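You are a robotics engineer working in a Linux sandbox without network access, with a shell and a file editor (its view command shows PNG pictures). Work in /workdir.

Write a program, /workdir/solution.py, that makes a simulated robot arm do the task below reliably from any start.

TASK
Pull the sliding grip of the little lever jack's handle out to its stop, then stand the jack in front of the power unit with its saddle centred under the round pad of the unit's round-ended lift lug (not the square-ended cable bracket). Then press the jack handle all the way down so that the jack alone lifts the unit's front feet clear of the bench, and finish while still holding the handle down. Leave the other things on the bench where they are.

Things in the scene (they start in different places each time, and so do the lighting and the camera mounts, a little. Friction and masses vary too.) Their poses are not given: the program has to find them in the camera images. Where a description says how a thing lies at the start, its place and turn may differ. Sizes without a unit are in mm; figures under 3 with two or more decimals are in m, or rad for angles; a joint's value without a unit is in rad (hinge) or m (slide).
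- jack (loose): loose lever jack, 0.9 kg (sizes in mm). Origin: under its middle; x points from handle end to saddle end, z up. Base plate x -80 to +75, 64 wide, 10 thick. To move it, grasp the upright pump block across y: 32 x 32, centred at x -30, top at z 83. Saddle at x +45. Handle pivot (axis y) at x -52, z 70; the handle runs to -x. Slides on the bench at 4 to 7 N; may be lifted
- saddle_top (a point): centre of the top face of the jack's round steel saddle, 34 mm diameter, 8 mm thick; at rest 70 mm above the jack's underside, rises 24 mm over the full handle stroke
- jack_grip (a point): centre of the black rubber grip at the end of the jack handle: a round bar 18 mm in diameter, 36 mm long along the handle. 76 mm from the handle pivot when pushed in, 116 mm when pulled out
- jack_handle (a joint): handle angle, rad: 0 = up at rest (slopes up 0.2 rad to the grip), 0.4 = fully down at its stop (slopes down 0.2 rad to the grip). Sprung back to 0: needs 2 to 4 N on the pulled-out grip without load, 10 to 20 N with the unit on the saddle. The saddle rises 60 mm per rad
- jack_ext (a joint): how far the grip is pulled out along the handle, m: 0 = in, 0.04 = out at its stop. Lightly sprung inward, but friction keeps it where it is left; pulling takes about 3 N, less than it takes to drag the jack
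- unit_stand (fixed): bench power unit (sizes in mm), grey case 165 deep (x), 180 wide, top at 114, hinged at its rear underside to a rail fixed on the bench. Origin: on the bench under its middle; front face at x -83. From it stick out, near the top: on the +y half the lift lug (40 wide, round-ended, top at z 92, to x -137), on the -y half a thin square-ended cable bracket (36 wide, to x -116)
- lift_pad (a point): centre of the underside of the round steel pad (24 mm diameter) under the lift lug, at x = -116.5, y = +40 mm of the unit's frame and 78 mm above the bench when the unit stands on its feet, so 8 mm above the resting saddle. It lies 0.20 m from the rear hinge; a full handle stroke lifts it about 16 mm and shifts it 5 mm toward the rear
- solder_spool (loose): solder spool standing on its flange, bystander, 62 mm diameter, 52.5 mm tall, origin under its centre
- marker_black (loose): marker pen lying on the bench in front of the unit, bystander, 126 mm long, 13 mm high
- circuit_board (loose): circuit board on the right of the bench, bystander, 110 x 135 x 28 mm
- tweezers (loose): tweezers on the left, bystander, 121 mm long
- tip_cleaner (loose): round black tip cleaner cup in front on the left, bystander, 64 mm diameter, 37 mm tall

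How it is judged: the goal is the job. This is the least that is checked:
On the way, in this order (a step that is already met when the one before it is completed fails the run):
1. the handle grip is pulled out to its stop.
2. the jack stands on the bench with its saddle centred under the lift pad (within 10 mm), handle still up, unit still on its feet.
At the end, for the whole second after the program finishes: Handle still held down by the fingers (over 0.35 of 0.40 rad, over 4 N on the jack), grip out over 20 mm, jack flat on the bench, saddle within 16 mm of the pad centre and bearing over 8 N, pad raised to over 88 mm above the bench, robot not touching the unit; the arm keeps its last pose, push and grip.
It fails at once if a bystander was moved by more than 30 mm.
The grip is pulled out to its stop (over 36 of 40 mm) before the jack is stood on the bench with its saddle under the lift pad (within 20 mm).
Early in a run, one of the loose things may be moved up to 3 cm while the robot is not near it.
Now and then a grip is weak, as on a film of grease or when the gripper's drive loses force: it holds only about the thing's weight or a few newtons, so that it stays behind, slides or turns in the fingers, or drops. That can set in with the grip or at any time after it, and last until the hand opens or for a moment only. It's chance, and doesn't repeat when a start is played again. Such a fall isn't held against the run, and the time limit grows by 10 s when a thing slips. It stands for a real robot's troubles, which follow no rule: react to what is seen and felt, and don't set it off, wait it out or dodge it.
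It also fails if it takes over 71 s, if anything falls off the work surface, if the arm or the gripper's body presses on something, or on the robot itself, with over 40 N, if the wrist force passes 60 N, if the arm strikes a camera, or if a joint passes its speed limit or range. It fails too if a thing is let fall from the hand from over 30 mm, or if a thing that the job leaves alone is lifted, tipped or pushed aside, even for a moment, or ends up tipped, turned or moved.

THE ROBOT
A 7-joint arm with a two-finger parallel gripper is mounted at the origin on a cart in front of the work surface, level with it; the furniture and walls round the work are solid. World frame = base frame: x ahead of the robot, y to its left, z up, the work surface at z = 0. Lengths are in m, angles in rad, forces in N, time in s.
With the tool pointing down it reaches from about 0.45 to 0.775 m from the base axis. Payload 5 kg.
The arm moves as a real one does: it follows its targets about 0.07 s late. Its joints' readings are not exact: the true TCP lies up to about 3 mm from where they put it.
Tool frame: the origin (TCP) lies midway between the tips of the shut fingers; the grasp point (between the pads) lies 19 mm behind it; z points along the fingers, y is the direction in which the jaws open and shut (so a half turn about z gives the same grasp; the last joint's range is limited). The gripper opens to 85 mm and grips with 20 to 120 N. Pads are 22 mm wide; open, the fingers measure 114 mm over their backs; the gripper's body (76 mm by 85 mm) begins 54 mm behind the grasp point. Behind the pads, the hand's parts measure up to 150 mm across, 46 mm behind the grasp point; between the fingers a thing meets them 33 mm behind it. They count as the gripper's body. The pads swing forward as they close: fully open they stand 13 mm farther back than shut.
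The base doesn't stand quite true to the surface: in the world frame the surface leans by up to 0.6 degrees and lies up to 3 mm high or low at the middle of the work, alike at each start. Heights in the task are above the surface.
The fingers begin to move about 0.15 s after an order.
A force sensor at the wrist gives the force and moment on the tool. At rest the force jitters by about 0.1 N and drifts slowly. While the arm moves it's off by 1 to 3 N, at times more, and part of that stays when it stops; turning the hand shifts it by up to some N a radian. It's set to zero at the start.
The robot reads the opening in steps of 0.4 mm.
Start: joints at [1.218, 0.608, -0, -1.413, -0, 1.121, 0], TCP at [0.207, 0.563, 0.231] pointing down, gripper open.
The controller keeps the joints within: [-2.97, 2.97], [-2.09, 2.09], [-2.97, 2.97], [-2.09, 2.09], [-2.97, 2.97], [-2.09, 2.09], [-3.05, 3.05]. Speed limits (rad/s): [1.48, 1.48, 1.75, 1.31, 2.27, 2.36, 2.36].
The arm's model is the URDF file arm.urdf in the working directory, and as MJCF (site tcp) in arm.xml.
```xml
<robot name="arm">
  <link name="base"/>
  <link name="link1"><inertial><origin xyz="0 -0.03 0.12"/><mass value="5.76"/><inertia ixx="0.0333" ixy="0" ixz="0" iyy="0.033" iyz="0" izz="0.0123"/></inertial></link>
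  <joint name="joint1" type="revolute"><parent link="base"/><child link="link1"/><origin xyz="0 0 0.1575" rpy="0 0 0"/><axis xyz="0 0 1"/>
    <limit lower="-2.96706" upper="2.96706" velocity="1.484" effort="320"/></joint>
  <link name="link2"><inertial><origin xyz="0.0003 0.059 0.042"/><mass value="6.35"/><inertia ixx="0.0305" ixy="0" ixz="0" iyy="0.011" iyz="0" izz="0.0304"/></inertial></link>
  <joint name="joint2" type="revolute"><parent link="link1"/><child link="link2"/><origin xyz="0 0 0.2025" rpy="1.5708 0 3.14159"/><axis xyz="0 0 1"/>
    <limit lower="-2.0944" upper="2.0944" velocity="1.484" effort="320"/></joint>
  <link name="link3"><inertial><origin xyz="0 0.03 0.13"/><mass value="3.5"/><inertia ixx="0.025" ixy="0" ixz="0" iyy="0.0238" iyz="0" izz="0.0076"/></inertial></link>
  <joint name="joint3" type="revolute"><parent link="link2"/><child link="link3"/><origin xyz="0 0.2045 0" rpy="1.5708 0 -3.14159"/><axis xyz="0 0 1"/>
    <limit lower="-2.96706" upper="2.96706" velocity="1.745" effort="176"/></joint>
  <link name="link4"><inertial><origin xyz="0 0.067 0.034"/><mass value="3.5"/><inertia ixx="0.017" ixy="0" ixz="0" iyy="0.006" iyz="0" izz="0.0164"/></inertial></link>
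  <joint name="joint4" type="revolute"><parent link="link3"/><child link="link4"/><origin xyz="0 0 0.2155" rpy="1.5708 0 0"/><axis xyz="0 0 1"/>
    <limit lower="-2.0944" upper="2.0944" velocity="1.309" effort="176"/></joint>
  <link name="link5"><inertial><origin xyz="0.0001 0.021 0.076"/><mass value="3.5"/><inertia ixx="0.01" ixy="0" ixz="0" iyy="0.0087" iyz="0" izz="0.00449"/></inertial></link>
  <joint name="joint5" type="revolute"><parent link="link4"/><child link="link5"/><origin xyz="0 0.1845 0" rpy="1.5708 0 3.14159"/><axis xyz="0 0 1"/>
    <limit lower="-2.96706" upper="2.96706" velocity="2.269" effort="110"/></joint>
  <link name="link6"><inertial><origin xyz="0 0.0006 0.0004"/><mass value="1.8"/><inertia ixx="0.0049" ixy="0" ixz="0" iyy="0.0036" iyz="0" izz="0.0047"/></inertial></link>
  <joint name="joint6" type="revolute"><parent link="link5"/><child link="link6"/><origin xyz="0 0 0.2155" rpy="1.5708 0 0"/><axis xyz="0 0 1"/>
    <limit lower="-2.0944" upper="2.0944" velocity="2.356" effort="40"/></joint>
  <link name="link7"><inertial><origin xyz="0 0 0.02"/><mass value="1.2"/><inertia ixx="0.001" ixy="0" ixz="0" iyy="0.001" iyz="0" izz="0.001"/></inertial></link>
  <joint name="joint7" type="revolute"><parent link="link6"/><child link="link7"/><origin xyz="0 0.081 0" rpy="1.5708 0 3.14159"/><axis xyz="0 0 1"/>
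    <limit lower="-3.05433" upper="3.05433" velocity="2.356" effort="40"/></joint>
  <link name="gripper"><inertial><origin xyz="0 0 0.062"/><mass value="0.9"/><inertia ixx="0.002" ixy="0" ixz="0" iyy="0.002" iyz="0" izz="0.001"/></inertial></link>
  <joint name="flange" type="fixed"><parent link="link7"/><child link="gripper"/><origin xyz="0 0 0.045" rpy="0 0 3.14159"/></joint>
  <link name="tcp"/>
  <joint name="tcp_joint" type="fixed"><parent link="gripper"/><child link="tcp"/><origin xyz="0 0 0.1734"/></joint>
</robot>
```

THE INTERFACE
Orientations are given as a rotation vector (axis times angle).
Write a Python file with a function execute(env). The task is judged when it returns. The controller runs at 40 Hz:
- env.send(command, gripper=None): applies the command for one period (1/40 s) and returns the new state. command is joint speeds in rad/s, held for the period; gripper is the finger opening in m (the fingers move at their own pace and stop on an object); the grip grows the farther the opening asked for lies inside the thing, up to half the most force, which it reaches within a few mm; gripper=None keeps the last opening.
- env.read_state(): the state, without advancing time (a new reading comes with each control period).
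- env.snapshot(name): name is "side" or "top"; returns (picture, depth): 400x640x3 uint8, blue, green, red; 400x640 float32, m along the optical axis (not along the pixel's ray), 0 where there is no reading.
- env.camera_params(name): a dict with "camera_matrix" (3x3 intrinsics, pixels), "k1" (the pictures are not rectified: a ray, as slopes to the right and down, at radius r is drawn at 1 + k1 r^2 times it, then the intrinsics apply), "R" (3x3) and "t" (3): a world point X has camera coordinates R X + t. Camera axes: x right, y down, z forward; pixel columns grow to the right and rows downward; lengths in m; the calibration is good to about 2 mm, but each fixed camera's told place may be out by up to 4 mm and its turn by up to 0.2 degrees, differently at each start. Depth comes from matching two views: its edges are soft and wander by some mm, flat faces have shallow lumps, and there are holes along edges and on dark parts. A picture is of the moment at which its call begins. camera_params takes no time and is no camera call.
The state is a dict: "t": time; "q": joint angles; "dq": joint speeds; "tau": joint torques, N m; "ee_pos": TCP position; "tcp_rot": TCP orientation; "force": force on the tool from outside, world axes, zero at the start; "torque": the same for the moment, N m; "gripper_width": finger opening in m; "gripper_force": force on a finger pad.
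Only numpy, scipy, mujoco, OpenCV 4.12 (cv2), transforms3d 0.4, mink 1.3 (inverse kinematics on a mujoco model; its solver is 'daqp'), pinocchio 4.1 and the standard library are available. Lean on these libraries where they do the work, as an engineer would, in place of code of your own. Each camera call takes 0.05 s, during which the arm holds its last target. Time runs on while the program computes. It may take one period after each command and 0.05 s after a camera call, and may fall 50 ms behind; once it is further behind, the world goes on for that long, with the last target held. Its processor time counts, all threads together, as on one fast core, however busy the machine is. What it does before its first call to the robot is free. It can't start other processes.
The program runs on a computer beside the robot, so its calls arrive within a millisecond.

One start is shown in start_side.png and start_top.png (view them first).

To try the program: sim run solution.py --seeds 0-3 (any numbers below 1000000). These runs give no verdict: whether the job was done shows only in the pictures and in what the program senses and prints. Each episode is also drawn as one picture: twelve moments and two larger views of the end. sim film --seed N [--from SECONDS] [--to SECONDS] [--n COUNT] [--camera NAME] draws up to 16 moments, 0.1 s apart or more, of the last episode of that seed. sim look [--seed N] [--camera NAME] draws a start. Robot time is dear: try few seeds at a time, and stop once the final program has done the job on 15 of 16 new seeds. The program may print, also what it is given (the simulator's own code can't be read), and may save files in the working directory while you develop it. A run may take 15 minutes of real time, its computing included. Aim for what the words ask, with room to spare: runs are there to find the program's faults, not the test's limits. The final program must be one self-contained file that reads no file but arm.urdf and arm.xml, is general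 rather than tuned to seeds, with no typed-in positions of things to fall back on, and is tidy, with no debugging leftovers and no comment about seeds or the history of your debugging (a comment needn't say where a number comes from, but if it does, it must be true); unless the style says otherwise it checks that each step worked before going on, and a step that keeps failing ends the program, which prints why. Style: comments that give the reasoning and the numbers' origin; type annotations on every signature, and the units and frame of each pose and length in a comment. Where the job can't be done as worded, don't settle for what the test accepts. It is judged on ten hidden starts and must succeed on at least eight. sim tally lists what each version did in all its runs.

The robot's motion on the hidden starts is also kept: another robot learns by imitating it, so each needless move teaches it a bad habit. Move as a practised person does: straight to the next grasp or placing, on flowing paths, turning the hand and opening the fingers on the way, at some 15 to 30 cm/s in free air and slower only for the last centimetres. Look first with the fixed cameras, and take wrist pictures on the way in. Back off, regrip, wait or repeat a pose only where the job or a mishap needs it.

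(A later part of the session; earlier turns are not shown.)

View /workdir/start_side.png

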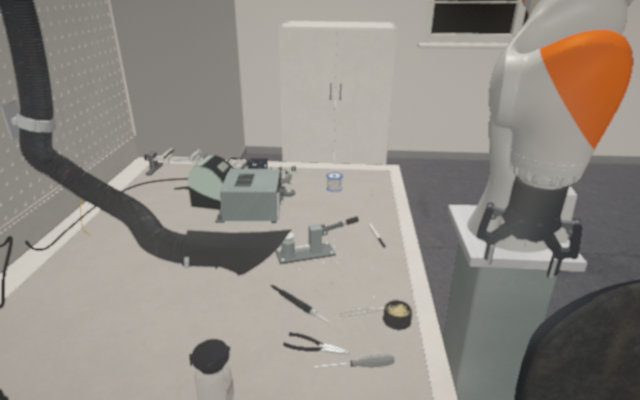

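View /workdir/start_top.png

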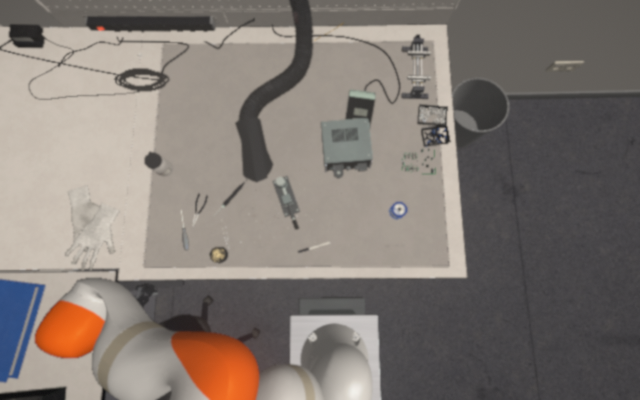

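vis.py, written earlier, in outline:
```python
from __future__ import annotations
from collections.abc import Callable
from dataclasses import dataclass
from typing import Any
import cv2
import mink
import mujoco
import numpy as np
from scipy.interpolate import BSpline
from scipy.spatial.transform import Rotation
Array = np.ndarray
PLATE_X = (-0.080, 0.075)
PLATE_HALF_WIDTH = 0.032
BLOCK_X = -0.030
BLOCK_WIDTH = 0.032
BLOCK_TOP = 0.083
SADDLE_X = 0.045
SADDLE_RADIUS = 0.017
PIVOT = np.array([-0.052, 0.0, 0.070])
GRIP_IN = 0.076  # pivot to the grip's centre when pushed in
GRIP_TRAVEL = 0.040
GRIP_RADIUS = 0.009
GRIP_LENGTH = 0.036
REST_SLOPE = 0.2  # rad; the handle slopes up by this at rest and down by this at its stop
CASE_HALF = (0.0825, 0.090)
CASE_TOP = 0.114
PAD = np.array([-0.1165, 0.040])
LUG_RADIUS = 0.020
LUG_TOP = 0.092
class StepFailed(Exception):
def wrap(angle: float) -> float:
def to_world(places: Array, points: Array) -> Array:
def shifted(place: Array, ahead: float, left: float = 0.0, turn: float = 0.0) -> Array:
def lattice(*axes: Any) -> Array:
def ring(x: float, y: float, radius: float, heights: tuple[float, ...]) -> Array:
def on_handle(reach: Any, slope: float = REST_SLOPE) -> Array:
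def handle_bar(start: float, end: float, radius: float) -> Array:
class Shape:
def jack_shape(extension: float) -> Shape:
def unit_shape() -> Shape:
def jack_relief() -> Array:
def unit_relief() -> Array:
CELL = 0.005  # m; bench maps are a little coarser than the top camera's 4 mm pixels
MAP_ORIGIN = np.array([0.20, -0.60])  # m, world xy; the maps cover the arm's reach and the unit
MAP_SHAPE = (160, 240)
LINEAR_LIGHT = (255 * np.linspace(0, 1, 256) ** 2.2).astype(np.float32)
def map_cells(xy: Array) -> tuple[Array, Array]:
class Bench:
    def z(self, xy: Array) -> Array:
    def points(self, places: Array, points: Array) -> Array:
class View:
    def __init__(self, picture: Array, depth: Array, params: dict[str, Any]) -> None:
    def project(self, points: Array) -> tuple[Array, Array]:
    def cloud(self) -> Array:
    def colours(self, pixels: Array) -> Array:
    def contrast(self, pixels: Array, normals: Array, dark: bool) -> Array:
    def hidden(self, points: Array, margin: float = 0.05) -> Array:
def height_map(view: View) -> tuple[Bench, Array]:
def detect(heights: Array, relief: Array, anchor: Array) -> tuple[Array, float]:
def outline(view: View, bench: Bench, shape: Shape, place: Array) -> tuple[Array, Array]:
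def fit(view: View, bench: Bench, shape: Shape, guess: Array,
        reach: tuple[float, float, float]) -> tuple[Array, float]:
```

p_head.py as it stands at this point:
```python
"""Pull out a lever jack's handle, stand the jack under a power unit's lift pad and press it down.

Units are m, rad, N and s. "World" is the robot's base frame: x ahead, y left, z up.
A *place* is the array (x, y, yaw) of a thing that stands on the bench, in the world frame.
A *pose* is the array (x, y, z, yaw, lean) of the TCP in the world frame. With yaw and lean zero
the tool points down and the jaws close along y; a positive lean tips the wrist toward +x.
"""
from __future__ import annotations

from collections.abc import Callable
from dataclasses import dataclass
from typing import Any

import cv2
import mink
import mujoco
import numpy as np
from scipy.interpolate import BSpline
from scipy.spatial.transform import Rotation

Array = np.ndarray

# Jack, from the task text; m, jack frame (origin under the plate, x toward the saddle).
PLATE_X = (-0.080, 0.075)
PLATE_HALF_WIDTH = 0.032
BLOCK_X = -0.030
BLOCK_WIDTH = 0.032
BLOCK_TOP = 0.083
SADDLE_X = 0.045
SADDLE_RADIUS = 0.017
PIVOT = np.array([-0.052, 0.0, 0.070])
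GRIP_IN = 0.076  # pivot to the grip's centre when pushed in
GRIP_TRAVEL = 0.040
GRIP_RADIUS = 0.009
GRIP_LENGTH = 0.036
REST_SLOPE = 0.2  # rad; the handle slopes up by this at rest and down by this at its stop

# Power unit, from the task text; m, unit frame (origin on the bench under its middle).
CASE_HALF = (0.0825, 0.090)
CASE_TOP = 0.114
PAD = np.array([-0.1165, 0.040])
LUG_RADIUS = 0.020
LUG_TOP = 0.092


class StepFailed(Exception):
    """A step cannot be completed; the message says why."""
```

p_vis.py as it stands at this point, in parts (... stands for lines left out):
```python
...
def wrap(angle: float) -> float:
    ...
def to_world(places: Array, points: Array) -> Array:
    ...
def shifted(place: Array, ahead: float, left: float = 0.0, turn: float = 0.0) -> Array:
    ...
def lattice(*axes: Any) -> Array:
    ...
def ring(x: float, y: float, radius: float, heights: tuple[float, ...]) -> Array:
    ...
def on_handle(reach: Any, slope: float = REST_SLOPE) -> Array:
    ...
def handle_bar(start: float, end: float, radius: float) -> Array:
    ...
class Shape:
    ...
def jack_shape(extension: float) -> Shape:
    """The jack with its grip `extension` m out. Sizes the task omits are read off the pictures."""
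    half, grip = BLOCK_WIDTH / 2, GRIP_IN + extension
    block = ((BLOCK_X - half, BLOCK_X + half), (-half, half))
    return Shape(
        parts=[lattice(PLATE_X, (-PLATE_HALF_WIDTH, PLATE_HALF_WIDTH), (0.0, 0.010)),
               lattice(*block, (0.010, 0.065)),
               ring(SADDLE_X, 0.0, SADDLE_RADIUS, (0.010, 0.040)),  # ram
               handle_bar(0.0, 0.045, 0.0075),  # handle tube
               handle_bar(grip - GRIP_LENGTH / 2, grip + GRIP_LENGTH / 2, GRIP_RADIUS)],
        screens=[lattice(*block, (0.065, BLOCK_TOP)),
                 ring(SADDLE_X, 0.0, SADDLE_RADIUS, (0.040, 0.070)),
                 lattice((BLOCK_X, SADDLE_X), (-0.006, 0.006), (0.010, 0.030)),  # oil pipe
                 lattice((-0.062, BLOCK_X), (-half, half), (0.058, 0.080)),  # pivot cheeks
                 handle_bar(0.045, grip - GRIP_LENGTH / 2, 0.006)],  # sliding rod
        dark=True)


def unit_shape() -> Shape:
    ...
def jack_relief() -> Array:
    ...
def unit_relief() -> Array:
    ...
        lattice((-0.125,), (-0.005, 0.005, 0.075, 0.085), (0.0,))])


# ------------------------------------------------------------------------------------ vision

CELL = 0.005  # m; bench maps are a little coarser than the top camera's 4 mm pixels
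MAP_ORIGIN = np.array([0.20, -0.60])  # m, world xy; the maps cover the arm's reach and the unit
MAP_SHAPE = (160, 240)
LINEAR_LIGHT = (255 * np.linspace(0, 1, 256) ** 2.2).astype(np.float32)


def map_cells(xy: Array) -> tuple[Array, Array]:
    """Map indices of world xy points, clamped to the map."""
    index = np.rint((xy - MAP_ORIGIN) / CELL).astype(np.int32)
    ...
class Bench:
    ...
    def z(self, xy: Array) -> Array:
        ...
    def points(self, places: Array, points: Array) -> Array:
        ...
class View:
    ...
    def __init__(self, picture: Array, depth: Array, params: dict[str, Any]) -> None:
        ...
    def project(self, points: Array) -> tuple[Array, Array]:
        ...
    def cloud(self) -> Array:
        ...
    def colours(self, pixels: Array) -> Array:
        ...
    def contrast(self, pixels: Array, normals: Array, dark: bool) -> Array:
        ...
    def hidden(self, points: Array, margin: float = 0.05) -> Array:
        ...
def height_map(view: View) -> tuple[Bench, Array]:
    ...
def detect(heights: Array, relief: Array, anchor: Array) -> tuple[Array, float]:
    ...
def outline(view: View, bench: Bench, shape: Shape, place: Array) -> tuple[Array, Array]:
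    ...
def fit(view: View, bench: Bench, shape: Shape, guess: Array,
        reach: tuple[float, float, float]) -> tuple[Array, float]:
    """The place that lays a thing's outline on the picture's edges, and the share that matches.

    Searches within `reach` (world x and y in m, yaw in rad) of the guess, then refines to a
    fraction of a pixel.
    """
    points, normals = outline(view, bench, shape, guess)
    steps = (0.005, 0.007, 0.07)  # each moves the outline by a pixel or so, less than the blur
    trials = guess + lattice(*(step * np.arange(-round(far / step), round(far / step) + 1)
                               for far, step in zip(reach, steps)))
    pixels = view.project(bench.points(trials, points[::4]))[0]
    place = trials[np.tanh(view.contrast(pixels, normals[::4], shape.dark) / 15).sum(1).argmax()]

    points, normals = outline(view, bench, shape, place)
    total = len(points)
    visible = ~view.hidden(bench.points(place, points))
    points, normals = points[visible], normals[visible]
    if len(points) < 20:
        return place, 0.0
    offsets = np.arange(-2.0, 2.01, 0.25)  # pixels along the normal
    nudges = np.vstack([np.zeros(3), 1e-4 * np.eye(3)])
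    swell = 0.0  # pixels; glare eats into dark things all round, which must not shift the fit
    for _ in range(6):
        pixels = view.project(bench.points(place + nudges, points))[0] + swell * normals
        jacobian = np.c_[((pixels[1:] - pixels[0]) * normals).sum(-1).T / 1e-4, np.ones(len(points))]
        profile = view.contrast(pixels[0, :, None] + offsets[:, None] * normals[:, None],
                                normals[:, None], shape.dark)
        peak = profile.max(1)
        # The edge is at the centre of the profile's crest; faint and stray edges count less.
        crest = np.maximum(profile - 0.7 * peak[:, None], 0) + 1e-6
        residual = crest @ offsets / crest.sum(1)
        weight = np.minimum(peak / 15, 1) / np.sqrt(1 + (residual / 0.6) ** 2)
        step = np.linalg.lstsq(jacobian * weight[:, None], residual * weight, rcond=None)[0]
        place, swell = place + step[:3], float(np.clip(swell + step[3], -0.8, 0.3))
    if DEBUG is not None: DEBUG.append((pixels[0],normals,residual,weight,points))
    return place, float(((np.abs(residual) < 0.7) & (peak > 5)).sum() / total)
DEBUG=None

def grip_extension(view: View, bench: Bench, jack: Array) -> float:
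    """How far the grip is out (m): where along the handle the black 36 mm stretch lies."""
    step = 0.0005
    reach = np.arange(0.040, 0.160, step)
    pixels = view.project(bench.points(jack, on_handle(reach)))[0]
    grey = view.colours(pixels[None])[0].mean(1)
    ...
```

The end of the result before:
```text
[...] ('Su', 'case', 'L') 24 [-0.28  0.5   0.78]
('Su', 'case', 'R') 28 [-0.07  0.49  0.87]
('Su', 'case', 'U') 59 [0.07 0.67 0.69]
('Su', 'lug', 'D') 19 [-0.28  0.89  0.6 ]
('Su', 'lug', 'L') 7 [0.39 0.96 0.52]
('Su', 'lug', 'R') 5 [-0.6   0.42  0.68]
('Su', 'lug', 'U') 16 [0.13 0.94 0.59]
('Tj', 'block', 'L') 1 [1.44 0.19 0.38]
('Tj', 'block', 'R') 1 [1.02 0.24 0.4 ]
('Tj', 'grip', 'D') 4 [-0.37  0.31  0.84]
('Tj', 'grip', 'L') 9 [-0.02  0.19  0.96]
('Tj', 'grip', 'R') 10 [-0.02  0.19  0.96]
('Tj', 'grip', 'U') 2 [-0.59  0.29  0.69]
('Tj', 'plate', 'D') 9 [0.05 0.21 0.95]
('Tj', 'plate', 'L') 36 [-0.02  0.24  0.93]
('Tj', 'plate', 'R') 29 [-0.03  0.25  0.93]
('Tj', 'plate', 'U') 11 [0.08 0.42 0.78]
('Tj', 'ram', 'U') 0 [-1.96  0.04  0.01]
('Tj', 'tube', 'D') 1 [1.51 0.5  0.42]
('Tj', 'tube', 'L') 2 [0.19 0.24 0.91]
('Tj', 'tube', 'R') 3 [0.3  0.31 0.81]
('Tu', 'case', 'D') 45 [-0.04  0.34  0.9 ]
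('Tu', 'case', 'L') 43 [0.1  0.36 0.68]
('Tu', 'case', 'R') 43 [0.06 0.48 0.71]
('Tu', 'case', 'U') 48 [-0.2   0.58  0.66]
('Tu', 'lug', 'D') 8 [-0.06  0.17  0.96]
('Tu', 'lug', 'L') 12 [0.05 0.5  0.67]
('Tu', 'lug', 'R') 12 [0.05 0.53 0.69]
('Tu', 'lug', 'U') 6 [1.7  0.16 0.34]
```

```bash
cd /workdir; cat > t3.py <<'E'
import vis,pickle,glob,numpy as np
from vis import *
np.set_printoptions(precision=1,suppress=True,linewidth=200)
acc=[];accj=[]
for f in sorted(glob.glob("data/p_*.pkl")):
    o=pickle.load(open(f,"rb"))
    T=View(o["top"][0][0],np.median([a[1] for a in o["top"]],0),o["top_p"]);b,H=height_map(T)
    u,mu=detect(H,unit_relief(),np.array([0,0,CASE_TOP,.165]));U,_=fit(T,b,unit_shape(),u,(.01,.01,.14))
    c=T.cloud();h=c[:,2]-b.z(c[:,:2]);d=c[:,:2]-U[:2];cs,sn=np.cos(U[2]),np.sin(U[2]);x=d@[cs,sn];y=d@[-sn,cs]
    g=np.median(h[(abs(x)<.25)&(abs(y)<.25)&(abs(h)<.015)])
    print(np.array([np.median(h[(abs(x)<.065)&(abs(y)<.07)])-g,np.median(h[np.hypot(x-PAD[0],y-PAD[1])<.01])-g])*1e3)
E
python3 t3.py
```

```text
[110.9  91.7]
[112.2  89.4]
[111.7  88. ]
[110.9  91.4]
[112.2  84.8]
[111.3  88.6]
[111.5  90.2]
[111.5  89.4]
[111.9  92.7]
[111.9  87.7]
```

```bash
cd /workdir; python3 - <<'E'
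s=open("p_head.py").read()
s=s.replace("CASE_TOP = 0.114\n","CASE_TOP = 0.111  # the lid's flat face as the depth pictures show it; the task gives 114 overall\n")
open("p_head.py","w").write(s)
s=open("p_vis.py").read()
s=s.replace("ring(SADDLE_X, 0.0, SADDLE_RADIUS, (0.010, 0.040)),  # ram","ring(SADDLE_X, 0.0, 0.018, (0.010, 0.040)),  # ram")
s=s.replace("    if DEBUG is not None: DEBUG.append((pixels[0],normals,residual,weight,points))\n","").replace("DEBUG=None\n","\n")
open("p_vis.py","w").write(s)
E
cat > p_scene.py <<'E'
def flat_things(view: View, bench: Bench) -> Array:
    """Map of cells that differ in colour from the bench round them.

    This finds things like the marker pen, too thin for the depth picture. Cells that the camera
    cannot see are left clear.
    """
    xy = MAP_ORIGIN + CELL * lattice(np.arange(MAP_SHAPE[0]), np.arange(MAP_SHAPE[1]))
    pixels, depth = view.project(np.c_[xy, bench.z(xy) + 0.006])  # half the pen's height
    pixels = pixels.reshape(*MAP_SHAPE, 2).astype(np.float32)
    colour = view.colours(pixels).astype(np.uint8)
    ground = cv2.medianBlur(colour, 31).astype(np.float32)
    odd = np.abs(colour - ground).max(-1) > 0.3 * ground.mean(-1)
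    seen = cv2.remap(view.depth, pixels, None, cv2.INTER_NEAREST)
    hidden = (np.abs(seen - depth.reshape(MAP_SHAPE)) > 0.035).astype(np.uint8)
    hidden = cv2.morphologyEx(hidden, cv2.MORPH_OPEN, np.ones((3, 3)))  # pinholes hide nothing
    odd &= cv2.dilate(hidden, np.ones((5, 5))) == 0
    return cv2.morphologyEx(odd.astype(np.uint8), cv2.MORPH_OPEN, np.ones((2, 2))) > 0


def region(place: Array, x_range: tuple[float, float], half_width: float) -> Array:
    """Map of the cells inside a rectangle given in a thing's own frame (m)."""
    corners = to_world(place, lattice(x_range, (-half_width, half_width)))
    cells = np.rint((corners - MAP_ORIGIN) / CELL).astype(np.int32)[:, ::-1]
    return cv2.fillConvexPoly(np.zeros(MAP_SHAPE, np.uint8), cv2.convexHull(cells.copy()), 1) > 0


def clearance(blocked: Array) -> Array:
    """Map of the distance (m) to the nearest blocked cell."""
    return cv2.distanceTransform((~blocked).astype(np.uint8), cv2.DIST_L2, 5) * CELL


class Scene:
    """Where things are. All places are in the world frame as the top camera sees it."""

    def __init__(self, env: Any) -> None:
        self.env = env
        self.params = {name: dict(env.camera_params(name)) for name in ("top", "side")}
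        self.survey()

    def view(self, name: str) -> View:
        """A new picture from the named camera."""
        return View(*self.env.snapshot(name), self.params[name])

    def survey(self) -> None:
        """Find everything from scratch; the arm must be out of both cameras' way."""
        for _ in range(3):  # the pictures' noise is new each time
            top, side = self.view("top"), self.view("side")
            self.bench, heights = height_map(top)
            jack, jack_misfit = detect(heights, jack_relief(),
                                       np.array([BLOCK_X, 0.0, BLOCK_TOP, BLOCK_WIDTH]))
            unit, unit_misfit = detect(heights, unit_relief(),
                                       np.array([0.0, 0.0, CASE_TOP, 2 * CASE_HALF[0]]))
            if max(jack_misfit, unit_misfit) > 0.015:  # true matches give 3 to 6 mm
                continue
            near = (0.010, 0.010, 0.14)
            self.unit, unit_match = fit(top, self.bench, unit_shape(), unit, near)
            self.jack, jack_match = self.fit_jack(top, jack, near, 0.0)
            if min(jack_match, unit_match) > MATCH:
                break
        else:
            raise StepFailed("the top camera does not show both the jack and the power unit")
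        self.align_side_camera(side)
        others = ~self.jack_region()
        self.tall = (cv2.medianBlur(heights, 3) > 0.018) & others
        self.flat = flat_things(top, self.bench) & others

    def fit_jack(self, view: View, guess: Array, reach: tuple[float, float, float],
                 extension: float) -> tuple[Array, float]:
        """Fit the jack's place and update the grip's extension; returns place and match share."""
        place, match = fit(view, self.bench, jack_shape(extension), guess, reach)
        self.extension = grip_extension(view, self.bench, place)
        if abs(self.extension - extension) > 0.003:  # a misplaced grip outline drags the fit along
            place, match = fit(view, self.bench, jack_shape(self.extension), place, (0, 0, 0))
            self.extension = grip_extension(view, self.bench, place)
        return place, match

    def align_side_camera(self, side: View) -> None:
        """Shift the side camera's calibration until it agrees with the top camera.

        Its slanting view turns a few mm of calibration error into up to 30 mm along y. Once it
        is aligned on the jack and the unit, it can follow the jack while the arm hides it from above.
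        """
        eye = -side.translation @ side.rotation
        shifts = []
        for shape, place, middle in ((unit_shape(), self.unit, [[-0.04, 0.0, CASE_TOP]]),
                                     (jack_shape(self.extension), self.jack, [[-0.04, 0.0, 0.03]])):
            found, match = fit(side, self.bench, shape, place, (0.015, 0.035, 0.0))
            if match > MATCH:
                told, seen = self.bench.points(np.array([place, found]), np.array(middle))[:, 0]
                shifts.append(eye + (seen - eye) * (told[1] - eye[1]) / (seen[1] - eye[1]) - told)
        if not shifts:
            raise StepFailed("the side camera shows neither the jack nor the power unit")
        self.params["side"]["t"] = side.translation + side.rotation @ np.mean(shifts, 0)

    def jack_region(self) -> Array:
        """Map of the cells that the jack and its blurred edge cover."""
        return (region(self.jack, (-0.095, 0.090), 0.047)
                | region(self.jack, (-0.160 - self.extension, 0.0), 0.025))

    def locate_jack(self, guess: Array, reach: tuple[float, float, float],
                    extension: float) -> Array | None:
        """The jack's place in a new side picture, or None if it is not near the guess."""
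        self.latest = self.view("side")
        place, match = self.fit_jack(self.latest, guess, reach, extension)
        return place if match > MATCH else None

    def goal(self) -> Array:
        """The jack's place with its saddle under the pad, square to the unit.

        It is 1.5 mm short, as the plate's nose then ends only 5 mm from the unit's front face.
        """
        return shifted(self.unit, PAD[0] - SADDLE_X - 0.0015, PAD[1])

    def saddle_error(self) -> float:
        """Distance (m) in the bench plane from the saddle's centre to the pad's."""
        return float(np.linalg.norm(shifted(self.jack, SADDLE_X)[:2] - shifted(self.unit, *PAD)[:2]))

    def route(self) -> Array:
        """Places (n, 3) along which to carry the jack to a spot just short of the lug.

        Of a family of curves and set-down spots, takes the shortest that keeps the plate and
        the saddle off tall things, and does not end on (or needlessly cross) a flat thing.
        """
        # The plate may pass under the lug and the bracket; the saddle, when lifted, may not.
        overhang = region(self.unit, (-0.160, -0.095), CASE_HALF[1])
        saddle_room, plate_room = clearance(self.tall), clearance(self.tall & ~overhang)
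        flat_room = clearance(self.flat & ~overhang & (saddle_room > 0.015))
        plate = lattice(np.linspace(*PLATE_X, 6), (-PLATE_HALF_WIDTH, 0.0, PLATE_HALF_WIDTH))

        goal = self.goal()
        goal[2] = self.jack[2] + wrap(goal[2] - self.jack[2])
        stand_off = LUG_RADIUS + SADDLE_RADIUS + 0.010
        bearings = np.array([0.0, -0.35, 0.35, -0.7, 0.7])  # rad off straight in front of the lug
        spots = np.array([shifted(goal, -stand_off * np.cos(b), stand_off * np.sin(b))
                          for b in bearings])
        bulges = (0.0, 0.03, 0.06, 0.10, 0.15)  # m away from the unit
        spot, early, late, delay = lattice(np.arange(len(spots)), bulges, bulges[:3], (0.0, 1.0)).T
        ends = spots[spot.astype(int)]
        u = np.linspace(0, 1, 16)[None, :, None]
        # A cubic Bezier curve; `delay` holds back the sideways motion to back out of a tight spot.
        span = (ends - self.jack)[:, None]
        first = span * (1 - delay)[:, None, None] / 3
        away = -np.array([np.cos(goal[2]), np.sin(goal[2]), 0.0])
        paths = (self.jack + 3 * u * (1 - u) ** 2 * (first + early[:, None, None] * away)
                 + 3 * u ** 2 * (1 - u) * (span * 2 / 3 + late[:, None, None] * away) + u ** 3 * span)

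        under_plate = map_cells(to_world(paths, plate))
        saddle = saddle_room[map_cells(to_world(paths, np.array([[SADDLE_X, 0.0]])))][..., 0]
        tight = (np.maximum(0.020 - plate_room[under_plate].min(-1), 0) ** 2
                 + np.maximum(0.015 + SADDLE_RADIUS - saddle, 0) ** 2)
        over_flat = np.maximum(0.025 - flat_room[under_plate].min(-1), 0) ** 2
        cost = (np.linalg.norm(np.diff(paths[..., :2], axis=1), axis=-1).sum(1)
                + 0.08 * np.abs(bearings[spot.astype(int)])
                + 200 * tight.sum(1) + 5 * over_flat.sum(1) + 400 * over_flat[:, -1])
        return paths[cost.argmin()]


E
cat > p_arm.py <<'E'
# ------------------------------------------------------------------------------------ motion

PERIOD = 0.025
SPEED_LIMITS = np.array([1.48, 1.48, 1.75, 1.31, 2.27, 2.36, 2.36])  # rad/s
ACCELERATION = 0.9  # m/s^2; a third of a second to full speed
TURN_LENGTH = 0.2  # m of path that one rad of hand turn counts as
PAD_SETBACK = 0.019  # m from the TCP back to the grasp point


def tool_rotation(pose: Array) -> Rotation:
    """The tool frame's orientation in the world frame."""
    return Rotation.from_euler("ZYX", [pose[3], pose[4], np.pi])


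def advanced(pose: Array, distance: float) -> Array:
    """A pose moved `distance` m along the fingers."""
    return pose + distance * np.append(tool_rotation(pose).apply([0, 0, 1]), [0, 0])


def raised(pose: Array, height: float) -> Array:
    """A pose moved `height` m up."""
    return pose + np.array([0, 0, height, 0, 0])


def least_lean(poses: Array) -> float:
    """The lean (rad) that all poses (n, 5) need to keep the elbow off its limit near the base.

    From the arm's model: the shoulder is 0.36 m up, the wrist centre 0.30 m behind the TCP, and
    the folded elbow leaves 0.412 m between them. 0.43 m keeps 0.05 rad of elbow in hand.
    """
    for lean in np.arange(0.0, 0.6, 0.025):
        wrist = poses[:, :3] + 0.30 * np.c_[np.sin(lean) * np.cos(poses[:, 3]),
                                            np.sin(lean) * np.sin(poses[:, 3]),
                                            np.full(len(poses), np.cos(lean))]
        if np.linalg.norm(wrist - [0, 0, 0.36], axis=1).min() > 0.43:
            return float(lean)
    raise StepFailed("the jack is too near the robot's base to be reached")


def trajectory(points: Array, speed: float, creep: tuple[float, float] | None) -> Array:
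    """Poses (n, 5), one per period, along the polyline through `points` with its corners rounded.

    The speed (m/s) ramps from and to rest and drops in bends. With `creep` = (m, m/s), that last
    stretch is done at that speed.
    """
    degree = min(2, len(points) - 1)
    knots = np.r_[[0] * degree, np.linspace(0, 1, len(points) - degree + 1), [1] * degree]
    dense = BSpline(knots, points, degree)(np.linspace(0, 1, 400))
    scale = np.array([1, 1, 1, TURN_LENGTH, TURN_LENGTH])
    along = np.r_[0, np.linalg.norm(np.diff(dense * scale, axis=0), axis=1).cumsum()]
    if along[-1] < 1e-4:
        return points[-1:]
    stations, step = np.linspace(0, along[-1], max(8, round(along[-1] / 0.002)), retstep=True)
    path = np.column_stack([np.interp(stations, along, column) for column in dense.T])
    bend = np.linalg.norm(np.diff(path[:, :3], 2, axis=0), axis=1) / step ** 2
    square = np.r_[0, np.minimum(speed ** 2, 1.5 * ACCELERATION / (bend + 1e-6)), 0]
    if creep is not None:
        last = stations > along[-1] - creep[0]
        square[last] = np.minimum(square[last], creep[1] ** 2)
    ramp = 2 * ACCELERATION * stations
    square = np.minimum(np.minimum.accumulate(square - ramp) + ramp,
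                        np.minimum.accumulate((square + ramp)[::-1])[::-1] - ramp)
    speeds = np.sqrt(np.maximum(square, 0))
    times = np.r_[0, (2 * step / (speeds[1:] + speeds[:-1])).cumsum()]
    ticks = np.arange(1, np.ceil(times[-1] / PERIOD) + 1) * PERIOD
    return np.column_stack([np.interp(ticks, times, column) for column in path.T])


class Arm:
    """Drives the TCP through poses with differential inverse kinematics."""

    def __init__(self, env: Any) -> None:
        self.env = env
        self.state = env.read_state()
        model = mujoco.MjModel.from_xml_path("arm.xml")
        self.joints = mink.Configuration(model, np.array(self.state["q"]))  # the controller's target
        self.tool = mink.FrameTask("tcp", "site", position_cost=1.0, orientation_cost=0.3)
        elbow_up = mink.PostureTask(model, cost=[0, 0, 0.03, 0, 0, 0, 0], gain=0.1)
        elbow_up.set_target(np.zeros(7))
        self.tasks = [self.tool, elbow_up]
        self.limits = [mink.ConfigurationLimit(model, min_distance_from_limits=0.02),
                       mink.VelocityLimit(model, {f"joint{i + 1}": 0.8 * limit
                                                  for i, limit in enumerate(SPEED_LIMITS)})]
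        tcp = self.joints.get_transform_frame_to_world("tcp", "site")
        yaw, lean, _ = Rotation.from_matrix(tcp.rotation().as_matrix()).as_euler("ZYX")
        self.pose = np.r_[tcp.translation(), yaw, lean]  # the last pose ordered
        self.stride = np.zeros(5)  # its change over the last period
        self.opening = float(self.state["gripper_width"])  # m, the opening ordered
        self.forces = deque([np.array(self.state["force"])], maxlen=3)

    @property
    def force(self) -> Array:
        """Force on the tool (N, world axes), averaged over three periods."""
        return np.mean(self.forces, 0)

    def step(self, pose: Array) -> None:
        """Order a pose for one period."""
        rotation = mink.SO3.from_matrix(tool_rotation(pose).as_matrix())
        self.tool.set_target(mink.SE3.from_rotation_and_translation(rotation, pose[:3]))
        speeds = mink.solve_ik(self.joints, self.tasks, PERIOD, "daqp", 1e-6, limits=self.limits)
        self.joints.integrate_inplace(speeds, PERIOD)
        self.state = self.env.send(speeds, gripper=self.opening)
        self.forces.append(np.array(self.state["force"]))
        self.pose, self.stride = pose, pose - self.pose
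        if np.linalg.norm(self.state["ee_pos"] - pose[:3]) > 0.06:  # the lag explains 25 mm
            raise StepFailed("the arm cannot follow its path")

    def move(self, points: list[Array], speed: float, creep: tuple[float, float] | None = None,
             stop: Callable[[], bool] | None = None) -> bool:
        """Move past `points` to the last one (see `trajectory`); False if `stop` cut it short."""
        for pose in trajectory(np.array([self.pose, *points]), speed, creep):
            self.step(pose)
            if stop is not None and stop():
                self.brake()
                return False
        return True

    def brake(self) -> None:
        """Come to rest without a jolt; from a creeping speed that is at once."""
        stride = self.stride
        periods = int(np.linalg.norm(stride[:3]) / PERIOD / (2 * ACCELERATION * PERIOD))
        for left in range(periods - 1, 0, -1):
            self.step(self.pose + stride * left / periods)

    def hold(self, done: Callable[[], bool], timeout: float) -> bool:
        """Stay still until `done`; False if `timeout` s pass first."""
        for _ in range(round(timeout / PERIOD)):
            self.step(self.pose)
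            if done():
                return True
        return False

    def grasp(self, width: float) -> bool:
        """Shut the fingers; True if they come to rest on something about `width` m thick."""
        self.opening = 0.0
        widths = deque([1.0], maxlen=4)

        def settled() -> bool:
            widths.append(self.state["gripper_width"])
            return widths[-1] < width + 0.008 and np.ptp(widths) < 0.0005

        return self.hold(settled, 1.5) and abs(widths[-1] - width) < 0.005

    def release(self, opening: float) -> None:
        """Open the fingers to `opening` m; returns as soon as they are clear of what they held."""
        clear = min(self.state["gripper_width"] + 0.008, opening - 0.003)
        self.opening = opening
        if not self.hold(lambda: self.state["gripper_width"] > clear, 1.5):
            raise StepFailed("the fingers do not open")


E
cat > p_job.py <<'E'
# --------------------------------------------------------------------------------------- job

FREE_SPEED = 0.30  # m/s
CARRY_SPEED = 0.20  # m/s
LAST_STRETCH = (0.015, 0.08)  # m and m/s for the end of a reach
GRIP_OPENING = 0.050  # m; 16 mm to spare on each side of the grip
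BLOCK_OPENING = 0.064  # m; 16 mm to spare on each side of the block
BLOCK_GRASP_Z = 0.064  # m; the pads lie wholly on the block, whose top stays 14 mm from the palm
CARRY_HEIGHT = 0.022  # m; clears the 13 mm marker pen, yet a drop from here is harmless
NUDGE = (0.035, 0.042, 0.21)  # search reach (m, m, rad) for a jack that was moved or slipped
CLOSE_BY = (0.010, 0.014, 0.07)  # search reach for a jack that should be where it was put
ATTEMPTS = 4


class Job:
    def __init__(self, env: Any) -> None:
        self.arm = Arm(env)
        self.lookout = self.arm.pose
        self.scene = Scene(env)

    def pose_on_jack(self, place: Array, point: Array, lean: float) -> Array:
        """The pose with the TCP at a jack-frame point (m) and the jaws across the jack."""
        return np.r_[self.scene.bench.points(place, point[None])[0], wrap(place[2]), lean]

    def run(self) -> None:
        arm, scene = self.arm, self.scene
        def grip_pose(ext, lean=0.2):
            return advanced(self.pose_on_jack(scene.jack, on_handle(GRIP_IN + ext), lean), 0.016)
        g = grip_pose(scene.extension)
        print("jack", scene.jack, "ext", scene.extension, "goal", scene.goal(), arm.state["t"])
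        above = advanced(g, -0.09)
        arm.opening = GRIP_OPENING
        az = np.linspace(np.arctan2(*arm.pose[1::-1]), np.arctan2(*above[1::-1]), 4)
        r = np.linspace(np.hypot(*arm.pose[:2]), np.hypot(*above[:2]), 4)
        via = np.linspace(arm.pose, above, 4); via[:, 0] = r*np.cos(az); via[:, 1] = r*np.sin(az)
        arm.move([*via[1:], g], FREE_SPEED, LAST_STRETCH)
        print("look", scene.locate_jack(scene.jack, NUDGE, scene.extension), scene.extension)
        print("grasp", arm.grasp(0.018), arm.state["t"])
        arm.move([grip_pose(0.045)], 0.08)
        arm.release(BLOCK_OPENING)
        scene.jack = shifted(scene.jack, -0.004)
        bp = lambda place: self.pose_on_jack(place, np.array([BLOCK_X, 0, BLOCK_GRASP_Z - PAD_SETBACK]), 0)
        arm.move([bp(scene.jack)], 0.2, LAST_STRETCH)
        print("exp", scene.jack, "look", scene.locate_jack(scene.jack, CLOSE_BY, 0.04), scene.extension)
        print("grasp", arm.grasp(0.032), arm.state["t"])
        print("look", scene.locate_jack(scene.jack, CLOSE_BY, 0.04), scene.extension)
        route = scene.route()
        pts = [raised(bp(p), CARRY_HEIGHT) for p in route[[0, 3, 6, 9, 12, 15]]]
        f0 = arm.force[2]
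        arm.move([*pts, raised(bp(route[-1]), 0.005)], CARRY_SPEED)
        arm.move([raised(arm.pose, -0.012)], 0.015, stop=lambda: arm.force[2] - f0 > -3)
        print("down", arm.pose[2] - bp(route[-1])[2], arm.state["t"])
        seen = scene.locate_jack(route[-1], CLOSE_BY, 0.04)
        print("exp", route[-1], "look", seen, scene.extension)
        end = bp(scene.goal()); end[2] += arm.pose[2] - bp(route[-1])[2]
        arm.move([end], 0.08)
        arm.release(BLOCK_OPENING)
        print("exp", scene.goal(), "look", scene.locate_jack(scene.goal(), CLOSE_BY, 0.04), scene.extension)
        scene.jack = scene.goal()
        top = self.pose_on_jack(scene.jack, on_handle(0.122) + [0, 0, 0.009], 0.2)
        def shut():
            if arm.state["ee_pos"][2] > 0.085: arm.opening = 0.0
            return False
        arm.move([raised(arm.pose, 0.075), raised(top, 0.035), raised(top, 0.012)], 0.2, stop=shut)
        arm.hold(lambda: arm.state["gripper_width"] < 0.002, 1)
        f0 = arm.force[2]
        print("press", arm.state["t"], top)
        arm.move([raised(top, -0.06)], 0.02, stop=lambda: arm.force[2] - f0 > 26)
        arm.hold(lambda: False, 0.5)


def execute(env: Any) -> None:
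    """Do the job, or print why it cannot be done."""
    try:
        Job(env).run()
    except StepFailed as reason:
        print(f"Stopped: {reason}")
E
sed -i 's/^from collections.abc/from collections import deque\nfrom collections.abc/' p_head.py
sed -i 's/^MAP_SHAPE = (160, 240)/&\nMATCH = 0.3  # share of an outline that must lie on edges; unhidden things give 0.65 or more/' p_vis.py
cat > p_dev.py <<'E'

import pickle as _pk, time as _tm
np.set_printoptions(precision=4,suppress=True,linewidth=200)
class _Env:
    def __init__(s,e): s.e=e;s.log=[];s.pics=[]
    def send(s,c,gripper=None):
        st=s.e.send(c,gripper=gripper);s.log.append(dict(st,cmd=np.array(c),g=gripper));return st
    def snapshot(s,n):
        t=s.e.read_state()["t"];r=s.e.snapshot(n);s.pics.append((t,n,r));return r
    def __getattr__(s,k): return getattr(s.e,k)
_ex=execute
def execute(env):
    e=_Env(env)
    try: _ex(e)
    finally:
        n="data/r_%d.pkl"%(_tm.time_ns()//1000);print(n)
        _pk.dump(dict(log=e.log,pics=e.pics,par={k:env.camera_params(k) for k in("top","side")}),open(n,"wb"))
E
cat > mk.sh <<'E'
cat p_head.py p_vis.py p_scene.py p_arm.py p_job.py > solution.py; cat solution.py p_dev.py > dev.py
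E
sh mk.sh
cat > t4.py <<'E'
import pickle,glob,time,cv2,numpy as np
from solution import *
class E:
    def __init__(s,o): s.o=o
    def snapshot(s,n): return s.o[n][0]
    def camera_params(s,n): return s.o[n+"_p"]
tiles=[]
for f in sorted(glob.glob("data/p_*.pkl")):
    o=pickle.load(open(f,"rb"));t0=time.time();sc=Scene(E(o));t1=time.time();r=sc.route();t2=time.time()
    v=sc.view("side");fs_=flat_things(v,sc.bench)&~sc.jack_region();t3=time.time()
    print(np.round(np.diff([t0,t1,t2,t3])*1e3))
    im=np.full((*MAP_SHAPE,3),255,np.uint8);im[fs_]=(200,255,200);im[sc.flat]=(0,160,255);im[sc.tall]=(90,90,90)
    im=cv2.resize(im,None,fx=3,fy=3,interpolation=cv2.INTER_NEAREST)
    for p,c in [(q,(255,150,0)) for q in r[::3]]+[(sc.goal(),(0,0,255))]:
        w=(to_world(p,lattice(PLATE_X,(-.032,.032))[[0,1,3,2]])-MAP_ORIGIN)/CELL*3+1
        cv2.polylines(im,[w[:,::-1].astype(np.int32)],True,c)
    tiles.append(im[::-1,::-1][90:,60:-60])
tiles+=[tiles[0]*0]*2
cv2.imwrite("v.png",np.vstack([np.hstack(tiles[i:i+3]) for i in(0,3,6,9)]))
E
OMP_NUM_THREADS=1 OPENBLAS_NUM_THREADS=1 python3 t4.py
```

View /workdir/v.png

```text
[339.   6.  12.]
[288.   4.  11.]
[154.   4.  12.]
[104.   4.  11.]
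[177.   4.  12.]
[152.   4.  12.]
[168.   4.  14.]
[153.   4.  12.]
[131.   4.  12.]
[208.   4.  12.]
```

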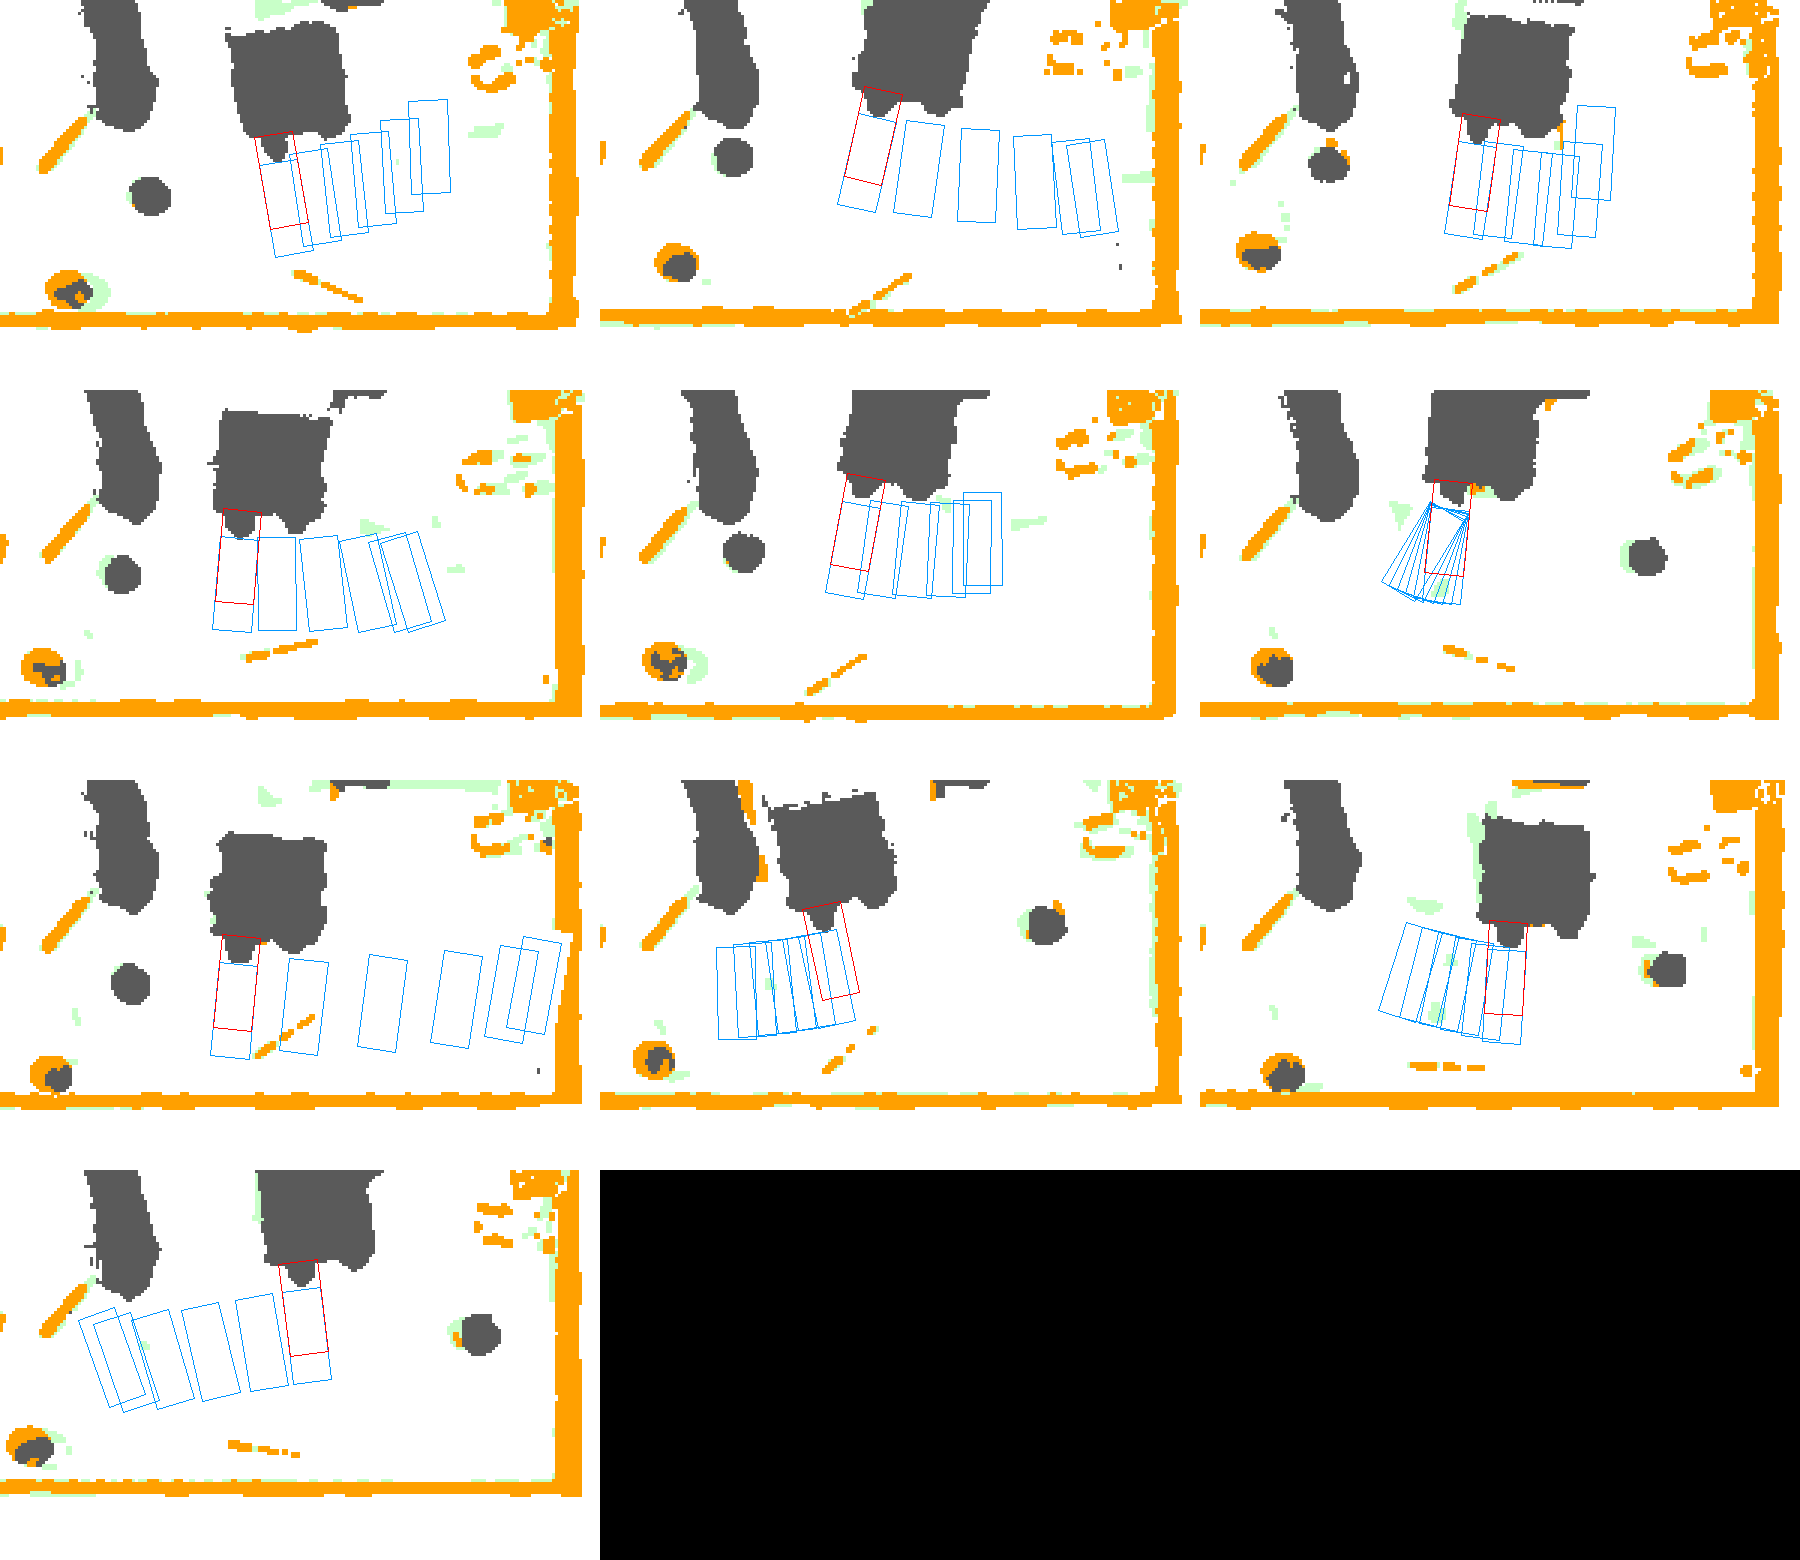

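```bash
cd /workdir; sim run dev.py --seeds 0-1; ls pics; python3 -c "import matplotlib"
```

```text
seed 0: stopped at 10.43 s: the force at the wrist passed 60 N (10.43 s, 0.09 s of it while the program computed)
  peaks (forces smoothed over 0.04 s; joint_speed as a share of its limit): {'wrist_N': 60.95, 'joint_speed': 0.35}
  printed:
    jack [ 0.5368 -0.3219  0.1424] ext 0.002500000000000016 goal [ 0.6246  0.0425 -0.2246] 0.0
    look [ 0.5399 -0.3406  0.1051] 0.003500000000000017
    grasp False 5.0167
    exp [ 0.5328 -0.3225  0.1424] look [ 0.5381 -0.344  -0.0278] 0.010000000000000037
    grasp True 7.4417
    look [ 0.5411 -0.321   0.1362] 0.011000000000000038
    down -0.0007857142857142854 10.2917
    exp [ 0.5787  0.0529 -0.2246] look [ 0.5844  0.0534 -0.2171] 0.011000000000000038
    data/r_1799216291251221.pkl
seed 1: stopped at 9.61 s: the force at the wrist passed 60 N (9.61 s, 0.05 s of it while the program computed)
  peaks (forces smoothed over 0.04 s; joint_speed as a share of its limit): {'wrist_N': 62.71, 'joint_speed': 0.43}
  printed:
    jack [ 0.6058 -0.2171  0.0333] ext 0.0065000000000000335 goal [0.5502 0.0291 0.1711] 0.0
    look [ 0.6286 -0.2283  0.0022] 0.02400000000000005
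    grasp True 4.45
    exp [ 0.6018 -0.2172  0.0333] look [ 0.6224 -0.2287 -0.0944] 0.03900000000000006
    grasp True 6.8
    look [ 0.6218 -0.2194 -0.1665] 0.03900000000000006
    down -3.5714285714291694e-05 8.95
    exp [0.5039 0.0211 0.1711] look [0.5252 0.0294 0.0922] 0.03950000000000006
    data/r_1799216290646665.pkl
seed 0 drawn, picture: /workdir/pics/film_12_0.png
seed 1 drawn, picture: /workdir/pics/film_12_1.png
2 run
film_12_0.png
film_12_1.png
look_1.png
Traceback (most recent call last):
  File "<string>", line 1, in <module>
    import matplotlib
ModuleNotFoundError: No module named 'matplotlib'
```

View /workdir/pics/film_12_0.png

```bash
cd /workdir; cat > lg.py <<'E'
import sys,pickle,numpy as np
from scipy.spatial.transform import Rotation as R
np.set_printoptions(precision=2,suppress=True,linewidth=220,floatmode="fixed")
o=pickle.load(open(sys.argv[1],"rb"));a,b,k=float(sys.argv[2]),float(sys.argv[3]),int(sys.argv[4])
for s in [s for s in o["log"] if a<=s["t"]<=b][::k]:
    print("%.2f"%s["t"],s["ee_pos"]*1e3,"F",s["force"],"M",s["torque"],"w %.1f g %.0f gf %.1f"%(s["gripper_width"]*1e3,s["g"]*1e3,s["gripper_force"]))
E
python3 lg.py data/r_1799216290646665.pkl 0 3.5 12; python3 lg.py data/r_1799216290646665.pkl 3.5 10 2
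```

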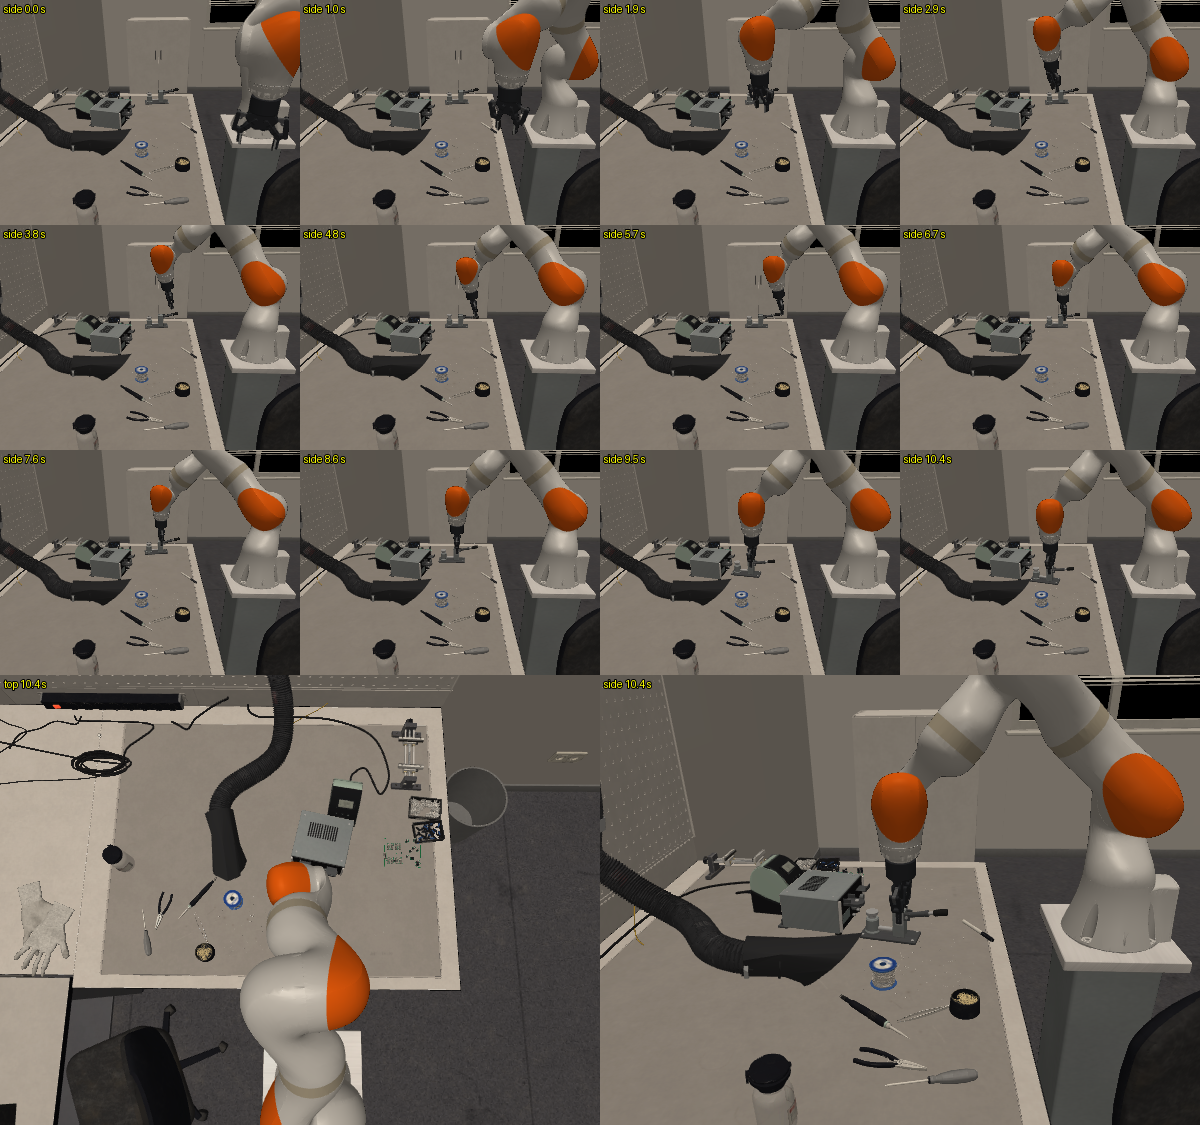

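```text
Traceback (most recent call last):
  File "/workdir/lg.py", line 4, in <module>
    o=pickle.load(open(sys.argv[1],"rb"));a,b,k=float(sys.argv[2]),float(sys.argv[3]),int(sys.argv[4])
                  ~~~~^^^^^^^^^^^^^^^^^^
FileNotFoundError: [Errno 2] No such file or directory: 'data/r_1799216290646665.pkl'
Traceback (most recent call last):
  File "/workdir/lg.py", line 4, in <module>
    o=pickle.load(open(sys.argv[1],"rb"));a,b,k=float(sys.argv[2]),float(sys.argv[3]),int(sys.argv[4])
                  ~~~~^^^^^^^^^^^^^^^^^^
FileNotFoundError: [Errno 2] No such file or directory: 'data/r_1799216290646665.pkl'
```

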